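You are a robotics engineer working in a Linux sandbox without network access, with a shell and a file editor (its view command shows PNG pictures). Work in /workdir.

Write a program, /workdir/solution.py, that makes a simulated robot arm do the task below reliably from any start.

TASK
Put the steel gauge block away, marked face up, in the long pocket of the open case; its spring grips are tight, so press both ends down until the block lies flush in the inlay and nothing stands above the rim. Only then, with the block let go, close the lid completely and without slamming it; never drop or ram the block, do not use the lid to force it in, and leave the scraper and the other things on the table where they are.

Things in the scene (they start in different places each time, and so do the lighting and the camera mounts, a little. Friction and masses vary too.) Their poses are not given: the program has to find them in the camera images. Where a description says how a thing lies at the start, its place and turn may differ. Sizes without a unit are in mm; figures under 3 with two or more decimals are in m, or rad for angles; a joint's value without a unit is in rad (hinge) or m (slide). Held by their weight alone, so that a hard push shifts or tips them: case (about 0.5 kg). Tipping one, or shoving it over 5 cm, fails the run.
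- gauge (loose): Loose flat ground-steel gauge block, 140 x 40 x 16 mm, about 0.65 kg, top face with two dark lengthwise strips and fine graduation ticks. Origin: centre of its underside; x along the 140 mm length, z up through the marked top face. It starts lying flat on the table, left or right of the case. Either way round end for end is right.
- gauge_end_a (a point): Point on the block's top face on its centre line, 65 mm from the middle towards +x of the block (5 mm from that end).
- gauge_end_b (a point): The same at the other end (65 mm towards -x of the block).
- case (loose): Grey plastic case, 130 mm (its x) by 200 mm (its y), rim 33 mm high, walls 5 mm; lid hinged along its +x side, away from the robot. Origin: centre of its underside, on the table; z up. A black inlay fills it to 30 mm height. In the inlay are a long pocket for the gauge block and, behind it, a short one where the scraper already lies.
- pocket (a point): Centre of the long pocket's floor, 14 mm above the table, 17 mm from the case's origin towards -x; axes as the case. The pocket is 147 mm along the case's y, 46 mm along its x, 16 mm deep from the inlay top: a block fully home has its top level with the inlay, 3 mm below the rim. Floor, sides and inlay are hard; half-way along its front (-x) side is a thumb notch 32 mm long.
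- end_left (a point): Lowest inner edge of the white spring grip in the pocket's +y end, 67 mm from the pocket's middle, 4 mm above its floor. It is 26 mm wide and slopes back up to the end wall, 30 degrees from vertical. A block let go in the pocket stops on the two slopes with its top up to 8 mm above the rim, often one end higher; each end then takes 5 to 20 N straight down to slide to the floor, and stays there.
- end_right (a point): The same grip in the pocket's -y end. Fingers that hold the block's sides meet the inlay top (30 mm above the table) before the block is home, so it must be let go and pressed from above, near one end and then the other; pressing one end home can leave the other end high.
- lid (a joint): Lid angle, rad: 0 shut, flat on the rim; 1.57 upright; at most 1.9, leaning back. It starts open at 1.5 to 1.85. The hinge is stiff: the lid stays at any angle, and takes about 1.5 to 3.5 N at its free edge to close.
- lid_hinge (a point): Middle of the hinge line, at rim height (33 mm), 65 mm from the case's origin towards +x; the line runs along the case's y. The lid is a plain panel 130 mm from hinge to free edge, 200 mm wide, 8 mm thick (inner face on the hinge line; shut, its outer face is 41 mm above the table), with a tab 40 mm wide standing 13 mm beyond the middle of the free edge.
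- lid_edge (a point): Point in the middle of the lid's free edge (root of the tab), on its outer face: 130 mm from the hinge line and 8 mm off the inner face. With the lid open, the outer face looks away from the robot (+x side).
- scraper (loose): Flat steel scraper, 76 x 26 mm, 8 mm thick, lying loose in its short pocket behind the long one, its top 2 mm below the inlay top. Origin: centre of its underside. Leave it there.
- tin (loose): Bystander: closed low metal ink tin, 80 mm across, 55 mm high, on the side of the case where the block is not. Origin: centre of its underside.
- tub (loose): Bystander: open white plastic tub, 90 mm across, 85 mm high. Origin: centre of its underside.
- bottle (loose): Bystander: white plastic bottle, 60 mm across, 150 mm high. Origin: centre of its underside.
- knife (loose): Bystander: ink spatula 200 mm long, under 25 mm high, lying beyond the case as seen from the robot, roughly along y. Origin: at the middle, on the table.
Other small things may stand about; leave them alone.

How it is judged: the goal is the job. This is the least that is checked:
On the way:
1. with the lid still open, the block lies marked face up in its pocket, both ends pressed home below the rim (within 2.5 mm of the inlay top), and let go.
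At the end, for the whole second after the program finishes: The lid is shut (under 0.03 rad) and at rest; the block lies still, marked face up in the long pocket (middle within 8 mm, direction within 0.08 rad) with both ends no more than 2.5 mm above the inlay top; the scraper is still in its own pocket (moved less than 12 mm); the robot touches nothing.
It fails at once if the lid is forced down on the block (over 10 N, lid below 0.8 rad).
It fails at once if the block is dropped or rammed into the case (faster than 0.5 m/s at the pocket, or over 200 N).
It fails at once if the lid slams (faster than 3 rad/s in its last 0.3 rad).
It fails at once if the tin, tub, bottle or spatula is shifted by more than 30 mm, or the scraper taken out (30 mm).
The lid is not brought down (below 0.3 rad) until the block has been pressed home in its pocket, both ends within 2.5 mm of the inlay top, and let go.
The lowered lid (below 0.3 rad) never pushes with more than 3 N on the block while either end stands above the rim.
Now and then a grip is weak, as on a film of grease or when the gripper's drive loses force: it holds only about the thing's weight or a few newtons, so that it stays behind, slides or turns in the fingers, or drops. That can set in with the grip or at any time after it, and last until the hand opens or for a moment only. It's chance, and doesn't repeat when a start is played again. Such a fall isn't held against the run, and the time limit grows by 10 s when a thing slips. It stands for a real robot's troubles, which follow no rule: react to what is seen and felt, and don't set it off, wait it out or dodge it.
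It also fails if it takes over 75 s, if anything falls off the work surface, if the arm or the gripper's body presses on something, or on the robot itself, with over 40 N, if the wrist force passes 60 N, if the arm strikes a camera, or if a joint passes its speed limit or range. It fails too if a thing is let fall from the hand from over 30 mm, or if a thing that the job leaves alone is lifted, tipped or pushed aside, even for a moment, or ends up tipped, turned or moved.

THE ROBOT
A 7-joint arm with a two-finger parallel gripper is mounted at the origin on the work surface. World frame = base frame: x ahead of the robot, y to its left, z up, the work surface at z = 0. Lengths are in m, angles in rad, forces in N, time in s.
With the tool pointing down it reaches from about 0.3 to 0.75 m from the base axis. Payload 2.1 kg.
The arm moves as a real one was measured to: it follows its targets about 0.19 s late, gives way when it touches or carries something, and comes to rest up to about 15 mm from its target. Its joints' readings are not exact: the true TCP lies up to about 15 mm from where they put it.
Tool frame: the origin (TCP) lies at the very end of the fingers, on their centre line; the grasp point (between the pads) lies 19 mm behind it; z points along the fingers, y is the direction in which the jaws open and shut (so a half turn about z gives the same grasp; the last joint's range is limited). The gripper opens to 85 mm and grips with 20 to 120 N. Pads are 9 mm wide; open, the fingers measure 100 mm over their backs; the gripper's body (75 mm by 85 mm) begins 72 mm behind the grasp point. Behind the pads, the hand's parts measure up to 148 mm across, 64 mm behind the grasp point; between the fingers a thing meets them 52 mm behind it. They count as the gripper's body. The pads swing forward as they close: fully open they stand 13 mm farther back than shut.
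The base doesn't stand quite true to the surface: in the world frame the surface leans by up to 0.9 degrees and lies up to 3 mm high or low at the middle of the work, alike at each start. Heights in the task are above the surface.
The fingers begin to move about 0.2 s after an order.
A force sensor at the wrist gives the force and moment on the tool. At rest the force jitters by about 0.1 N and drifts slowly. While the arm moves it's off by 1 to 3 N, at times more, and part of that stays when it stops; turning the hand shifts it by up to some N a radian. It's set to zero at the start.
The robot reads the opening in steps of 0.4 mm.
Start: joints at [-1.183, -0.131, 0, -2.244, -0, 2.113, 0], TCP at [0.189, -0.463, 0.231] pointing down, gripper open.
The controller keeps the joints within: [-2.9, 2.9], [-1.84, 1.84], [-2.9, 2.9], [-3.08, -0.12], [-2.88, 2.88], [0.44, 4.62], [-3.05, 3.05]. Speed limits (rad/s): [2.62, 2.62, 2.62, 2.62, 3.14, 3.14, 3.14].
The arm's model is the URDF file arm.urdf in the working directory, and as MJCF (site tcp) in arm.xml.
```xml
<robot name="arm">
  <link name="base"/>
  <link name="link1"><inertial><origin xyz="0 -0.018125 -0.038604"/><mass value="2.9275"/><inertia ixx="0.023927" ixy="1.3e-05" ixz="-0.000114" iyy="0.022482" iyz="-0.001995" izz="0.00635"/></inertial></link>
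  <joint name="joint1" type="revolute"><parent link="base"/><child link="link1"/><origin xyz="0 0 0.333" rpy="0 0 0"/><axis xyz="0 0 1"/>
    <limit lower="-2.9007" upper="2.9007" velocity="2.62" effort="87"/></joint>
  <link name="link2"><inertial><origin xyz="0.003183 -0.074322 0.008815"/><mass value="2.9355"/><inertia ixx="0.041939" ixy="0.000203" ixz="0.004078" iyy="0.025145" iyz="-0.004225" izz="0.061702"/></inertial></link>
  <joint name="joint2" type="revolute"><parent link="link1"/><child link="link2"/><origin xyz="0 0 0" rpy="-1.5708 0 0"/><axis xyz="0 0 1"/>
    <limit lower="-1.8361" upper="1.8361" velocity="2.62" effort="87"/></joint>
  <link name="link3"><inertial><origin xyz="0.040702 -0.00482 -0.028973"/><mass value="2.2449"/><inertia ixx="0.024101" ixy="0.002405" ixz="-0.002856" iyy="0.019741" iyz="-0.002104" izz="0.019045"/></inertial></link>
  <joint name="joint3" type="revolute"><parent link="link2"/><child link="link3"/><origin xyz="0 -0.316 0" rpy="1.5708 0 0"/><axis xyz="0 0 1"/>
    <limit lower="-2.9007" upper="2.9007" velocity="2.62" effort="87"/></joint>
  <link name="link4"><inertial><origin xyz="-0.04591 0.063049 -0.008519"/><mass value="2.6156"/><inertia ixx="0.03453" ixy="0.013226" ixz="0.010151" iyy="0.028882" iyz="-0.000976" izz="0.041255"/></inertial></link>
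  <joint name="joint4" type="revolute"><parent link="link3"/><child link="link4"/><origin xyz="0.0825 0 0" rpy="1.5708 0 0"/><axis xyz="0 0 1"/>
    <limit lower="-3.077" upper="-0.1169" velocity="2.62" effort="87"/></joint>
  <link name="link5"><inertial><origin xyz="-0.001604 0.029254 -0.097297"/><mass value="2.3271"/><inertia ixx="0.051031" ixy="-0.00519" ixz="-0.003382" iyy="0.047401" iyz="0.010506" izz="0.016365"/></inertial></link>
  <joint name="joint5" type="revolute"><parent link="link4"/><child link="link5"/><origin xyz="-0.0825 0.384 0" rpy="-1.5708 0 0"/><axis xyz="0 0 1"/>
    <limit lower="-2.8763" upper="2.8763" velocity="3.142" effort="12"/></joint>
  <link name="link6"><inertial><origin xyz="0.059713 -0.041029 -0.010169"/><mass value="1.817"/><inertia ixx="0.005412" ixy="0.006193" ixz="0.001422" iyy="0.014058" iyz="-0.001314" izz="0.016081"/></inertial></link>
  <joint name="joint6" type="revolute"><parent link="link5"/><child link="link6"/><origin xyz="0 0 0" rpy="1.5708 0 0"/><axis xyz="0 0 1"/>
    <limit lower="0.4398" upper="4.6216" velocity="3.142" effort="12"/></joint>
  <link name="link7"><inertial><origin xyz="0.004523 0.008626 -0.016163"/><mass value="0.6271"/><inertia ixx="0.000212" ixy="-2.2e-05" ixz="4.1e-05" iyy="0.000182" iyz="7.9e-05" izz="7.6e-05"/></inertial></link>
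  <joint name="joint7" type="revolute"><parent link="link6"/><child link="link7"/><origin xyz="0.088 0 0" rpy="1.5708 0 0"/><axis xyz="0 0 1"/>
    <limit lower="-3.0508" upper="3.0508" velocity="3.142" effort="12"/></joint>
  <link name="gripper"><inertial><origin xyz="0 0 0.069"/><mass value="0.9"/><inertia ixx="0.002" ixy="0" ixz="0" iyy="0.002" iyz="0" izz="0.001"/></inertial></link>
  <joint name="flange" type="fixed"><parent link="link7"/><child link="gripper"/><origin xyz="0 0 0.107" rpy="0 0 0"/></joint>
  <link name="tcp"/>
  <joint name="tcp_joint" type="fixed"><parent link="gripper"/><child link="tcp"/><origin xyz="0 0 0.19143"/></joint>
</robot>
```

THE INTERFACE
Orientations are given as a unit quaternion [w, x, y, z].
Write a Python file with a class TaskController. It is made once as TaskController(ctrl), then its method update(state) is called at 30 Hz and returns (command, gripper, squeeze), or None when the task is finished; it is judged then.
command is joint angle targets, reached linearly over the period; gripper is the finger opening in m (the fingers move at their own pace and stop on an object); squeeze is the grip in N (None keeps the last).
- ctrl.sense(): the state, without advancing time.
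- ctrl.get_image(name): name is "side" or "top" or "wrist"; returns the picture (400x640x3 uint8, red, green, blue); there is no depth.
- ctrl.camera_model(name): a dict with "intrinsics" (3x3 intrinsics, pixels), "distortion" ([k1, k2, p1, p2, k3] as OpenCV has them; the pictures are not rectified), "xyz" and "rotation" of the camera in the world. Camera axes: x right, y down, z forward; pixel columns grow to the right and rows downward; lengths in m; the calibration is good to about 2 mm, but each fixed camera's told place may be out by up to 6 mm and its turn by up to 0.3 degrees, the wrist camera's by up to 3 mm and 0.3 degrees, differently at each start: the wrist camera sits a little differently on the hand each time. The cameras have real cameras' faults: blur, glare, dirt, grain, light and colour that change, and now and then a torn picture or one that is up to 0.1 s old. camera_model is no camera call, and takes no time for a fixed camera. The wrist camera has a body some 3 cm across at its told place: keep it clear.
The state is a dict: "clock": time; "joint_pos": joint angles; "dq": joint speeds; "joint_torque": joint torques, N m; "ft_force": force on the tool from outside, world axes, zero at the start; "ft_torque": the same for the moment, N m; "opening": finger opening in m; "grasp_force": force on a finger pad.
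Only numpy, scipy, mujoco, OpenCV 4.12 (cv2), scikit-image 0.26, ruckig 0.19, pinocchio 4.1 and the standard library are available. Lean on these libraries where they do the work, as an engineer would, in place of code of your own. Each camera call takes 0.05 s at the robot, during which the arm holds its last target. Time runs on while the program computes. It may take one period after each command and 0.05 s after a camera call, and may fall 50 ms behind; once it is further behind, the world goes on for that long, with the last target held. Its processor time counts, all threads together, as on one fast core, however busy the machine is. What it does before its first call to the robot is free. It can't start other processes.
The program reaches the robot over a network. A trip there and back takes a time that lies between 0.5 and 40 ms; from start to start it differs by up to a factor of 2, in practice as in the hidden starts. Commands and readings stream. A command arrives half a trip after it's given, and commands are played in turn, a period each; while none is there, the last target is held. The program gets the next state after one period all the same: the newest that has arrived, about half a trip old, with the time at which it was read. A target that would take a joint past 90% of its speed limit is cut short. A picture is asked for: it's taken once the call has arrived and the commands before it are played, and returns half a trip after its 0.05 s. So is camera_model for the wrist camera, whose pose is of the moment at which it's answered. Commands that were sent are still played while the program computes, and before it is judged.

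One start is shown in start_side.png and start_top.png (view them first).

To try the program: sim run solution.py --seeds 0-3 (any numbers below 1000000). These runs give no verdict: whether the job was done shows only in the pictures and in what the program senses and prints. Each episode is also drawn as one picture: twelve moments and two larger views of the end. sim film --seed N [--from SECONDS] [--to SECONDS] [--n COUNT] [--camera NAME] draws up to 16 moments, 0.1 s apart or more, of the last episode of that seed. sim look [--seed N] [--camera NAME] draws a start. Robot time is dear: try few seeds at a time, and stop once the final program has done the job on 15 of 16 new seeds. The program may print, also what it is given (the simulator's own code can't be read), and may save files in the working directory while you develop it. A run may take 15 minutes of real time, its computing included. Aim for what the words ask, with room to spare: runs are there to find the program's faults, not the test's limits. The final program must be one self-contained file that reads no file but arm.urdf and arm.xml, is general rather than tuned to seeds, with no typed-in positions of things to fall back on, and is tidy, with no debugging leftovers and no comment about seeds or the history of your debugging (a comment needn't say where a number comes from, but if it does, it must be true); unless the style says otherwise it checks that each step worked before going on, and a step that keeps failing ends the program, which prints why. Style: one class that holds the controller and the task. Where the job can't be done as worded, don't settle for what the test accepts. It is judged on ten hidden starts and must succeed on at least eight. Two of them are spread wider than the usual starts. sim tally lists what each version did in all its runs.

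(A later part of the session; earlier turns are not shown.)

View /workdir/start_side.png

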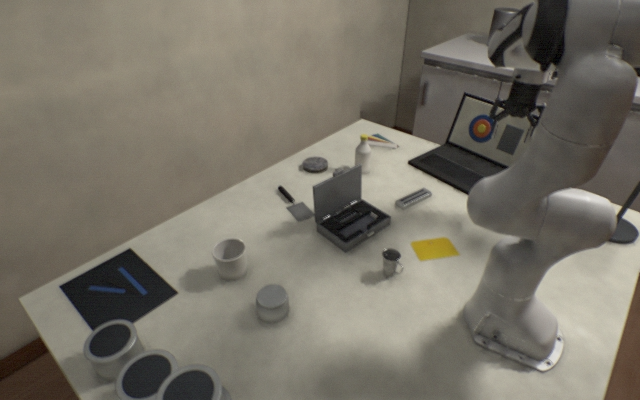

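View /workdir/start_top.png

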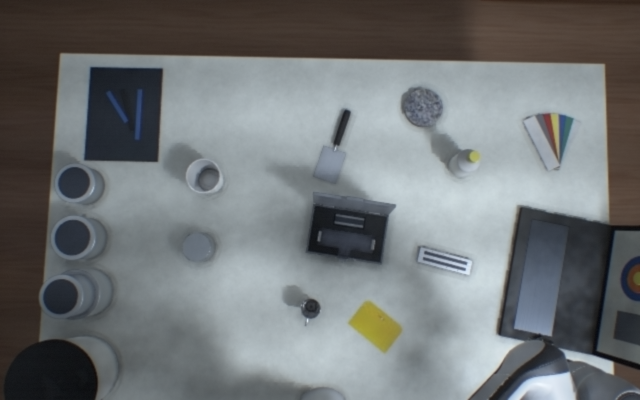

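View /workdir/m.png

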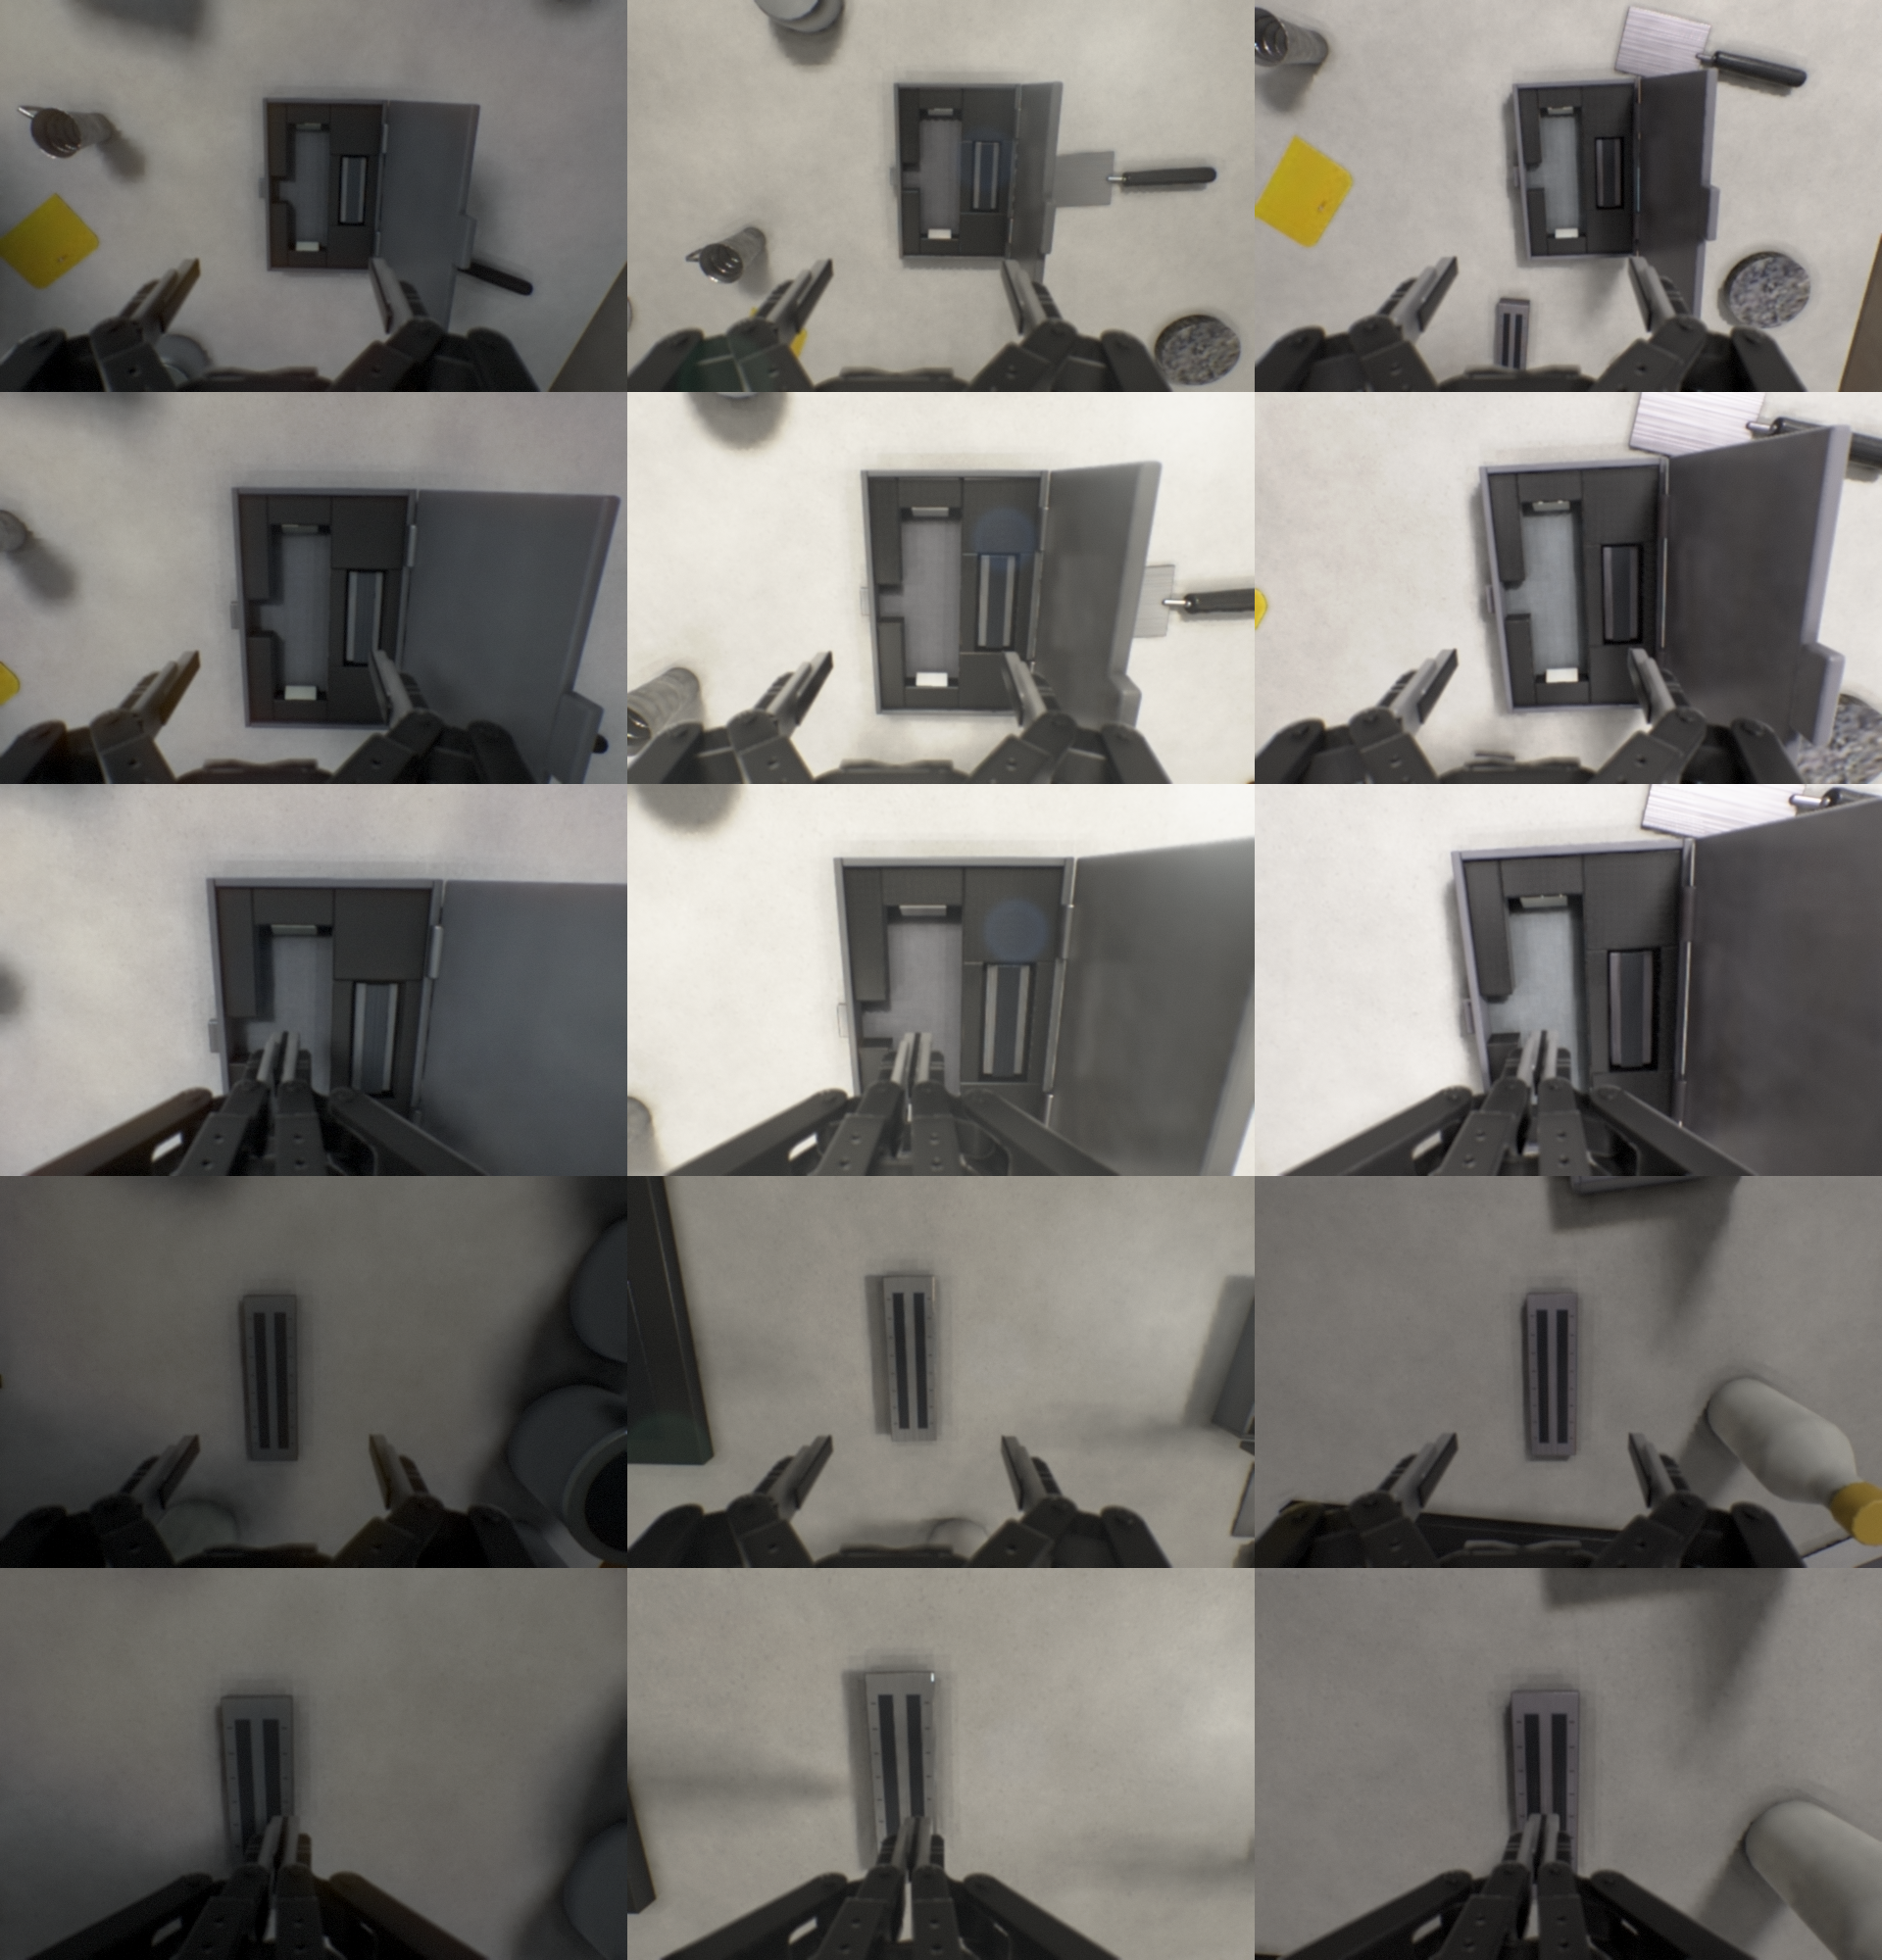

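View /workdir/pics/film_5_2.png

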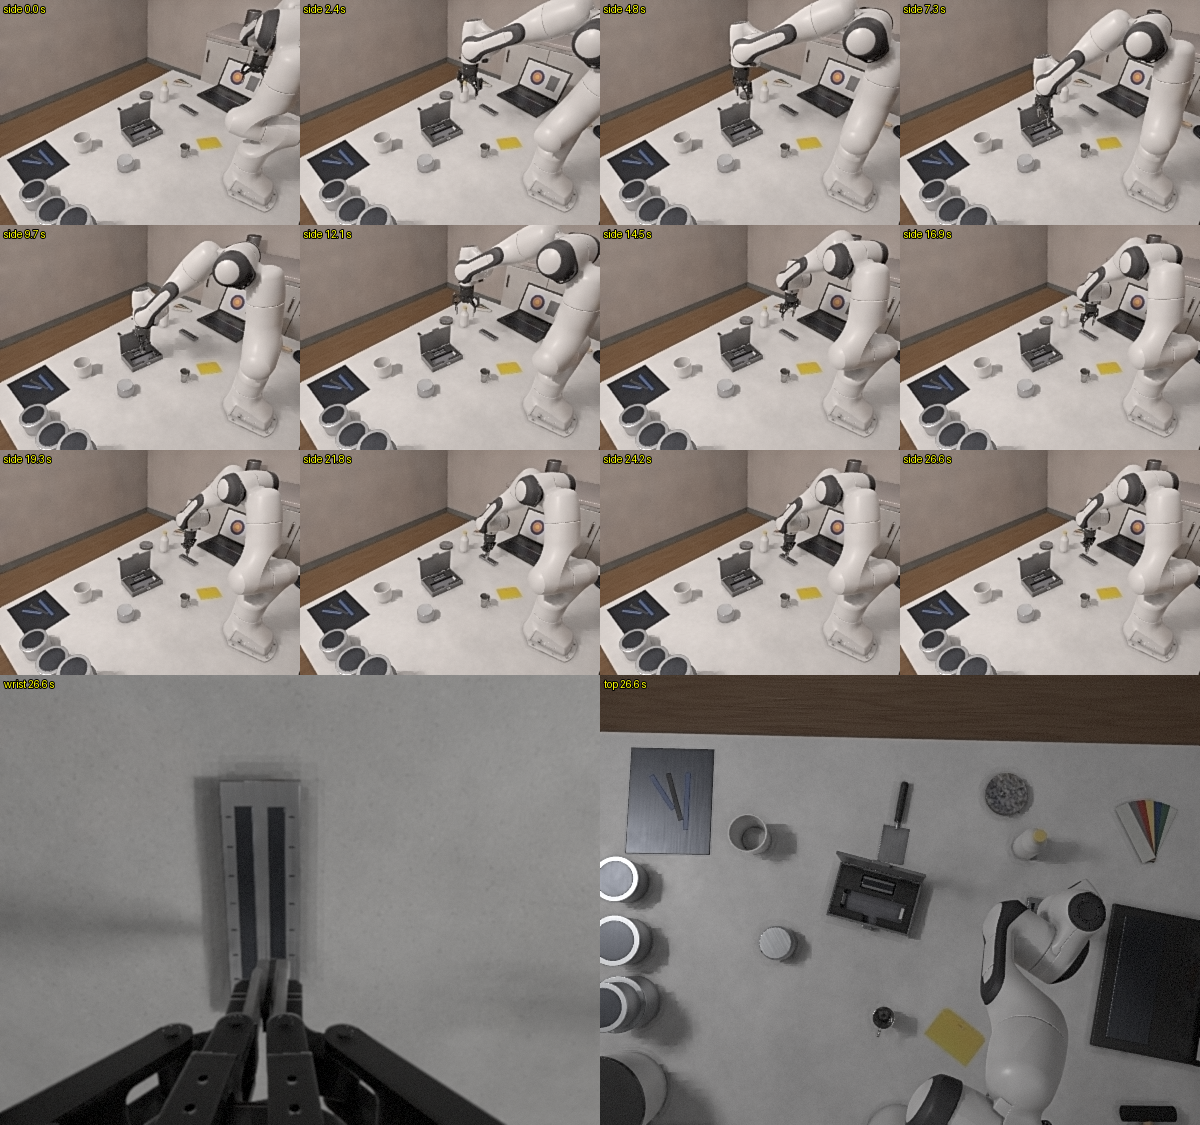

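```bash
cd /workdir; cat > ident.py <<'E'
import pickle,glob,numpy as np,mujoco,sys
from scipy.optimize import least_squares
np.set_printoptions(precision=3,suppress=True,linewidth=200)
m=mujoco.MjModel.from_xml_path('arm.xml');d=mujoco.MjData(m)
rows=[]
for f in sorted(glob.glob('data/p1*')):
    log,sh=pickle.load(open(f,'rb'))
    t=np.array([l['clock'] for l in log]);q=np.array([l['joint_pos'] for l in log]);dq=np.array([l['dq'] for l in log]);c=np.array([l['cmd'] for l in log])
    ddq=np.gradient(dq,t,axis=0);Js=[];Ms=[];W=[];G=[]
    for i,l in enumerate(log):
        d.qpos[:]=q[i];d.qvel[:]=dq[i];mujoco.mj_forward(m,d);J=np.zeros((6,7));mujoco.mj_jac(m,d,J[:3],J[3:],d.xpos[-1],m.nbody-1);Js.append(J)
        Jt=np.zeros((6,7));mujoco.mj_jacSite(m,d,Jt[:3],Jt[3:],0)
        M=np.zeros(7);mujoco.mj_mulM(m,d,M,ddq[i]);Ms.append(M);W.append(Jt[:3].T@l['ft_force']*(l['tag'] in('touch','up')));G.append(Jt)
    rows.append((t,q,dq,c,np.array(Js),np.array(Ms),np.array(W),np.array(G)))
def res(x,which):
    Kq,Dq,fr,off=x[:7],x[7:14],x[14:21],x[21:28];Kx=np.repeat(x[28:30],3);Dx=np.repeat(x[30:32],3);lag=x[32];out=[]
    for t,q,dq,c,J,M,W,G in rows:
        J=(J,G)[which]
        e=np.stack([np.interp(t-lag,t,c[:,j]) for j in range(7)],1)-q
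        tau=Kq*e-Dq*dq+np.einsum('nij,ni->nj',J,Kx*np.einsum('nij,nj->ni',J,e)-Dx*np.einsum('nij,nj->ni',J,dq))+W-M-off
        r=np.where(abs(dq)>.01,tau-fr*np.sign(dq),tau-np.clip(tau,-fr,fr));r[:5]=0
        out.append(r/np.array([1,1,1,1,.4,.4,.2]))
    return np.r_[np.concatenate(out).ravel(),(x-x0)/(abs(x0)+.1)*.3]
x0=np.r_[40,30,50,25,35,25,10,4,6,5,5,3,2,1,[.8]*4,.8,.5,.2,[0]*7,400,15,37,2,.05]
for w in (0,1):
    s=least_squares(res,x0,args=(w,),loss='soft_l1',f_scale=.2);x=s.x;print(s.cost,np.std(s.fun));print(x[:28].reshape(4,7),x[28:])
print(rows[0][2][-40:].std(0),rows[0][1][95:99])
E
python ident.py
cat > b.py <<'E'
import pickle,glob,numpy as np,cv2
out=[]
for f in sorted(glob.glob('data/p1*')):
    log,sh=pickle.load(open(f,'rb'))
    out.append(np.vstack([cv2.resize(sh[4]['img'][60:400,190:490],None,fx=2.1,fy=2.1,interpolation=cv2.INTER_CUBIC),cv2.resize(sh[8]['img'][220:320,240:340],(630,630),interpolation=cv2.INTER_CUBIC)]))
cv2.imwrite('m.png',np.hstack(out)[...,::-1])
E
python b.py
```

View /workdir/m.png

```text
102.18899675871805 0.1605232917264454
[[ 51.186  26.653  38.46   19.536  35.     18.944   4.674]
 [  6.152   5.826 -20.005   4.112   3.      1.57    0.669]
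 [  1.56    1.179   0.833   0.82    0.8     0.593   0.22 ]
 [  0.185   0.147  -0.283  -0.567  -0.     -0.082   0.04 ]] [392.549  11.112  41.433   1.546   0.097]
208.980211680635 0.27408120192157837
[[ 55.463  43.66   41.101   2.255  34.801  20.907   3.262]
 [  7.773   7.609 -21.106  -0.061   3.      1.701   0.48 ]
 [  1.341   1.064   0.803   0.742   1.213   0.935   0.114]
 [  0.072   0.131  -0.281  -0.304   0.004  -0.102   0.02 ]] [325.911   4.815  37.202   0.729   0.087]
[0.001 0.035 0.001 0.014 0.001 0.037 0.001] [[ 0.09  -0.051  0.003 -2.127 -0.     2.078  1.382]
 [ 0.091 -0.051  0.002 -2.126  0.     2.077  1.383]
 [ 0.092 -0.05   0.001 -2.125 -0.     2.076  1.383]
 [ 0.093 -0.049  0.001 -2.124  0.     2.076  1.384]]
```

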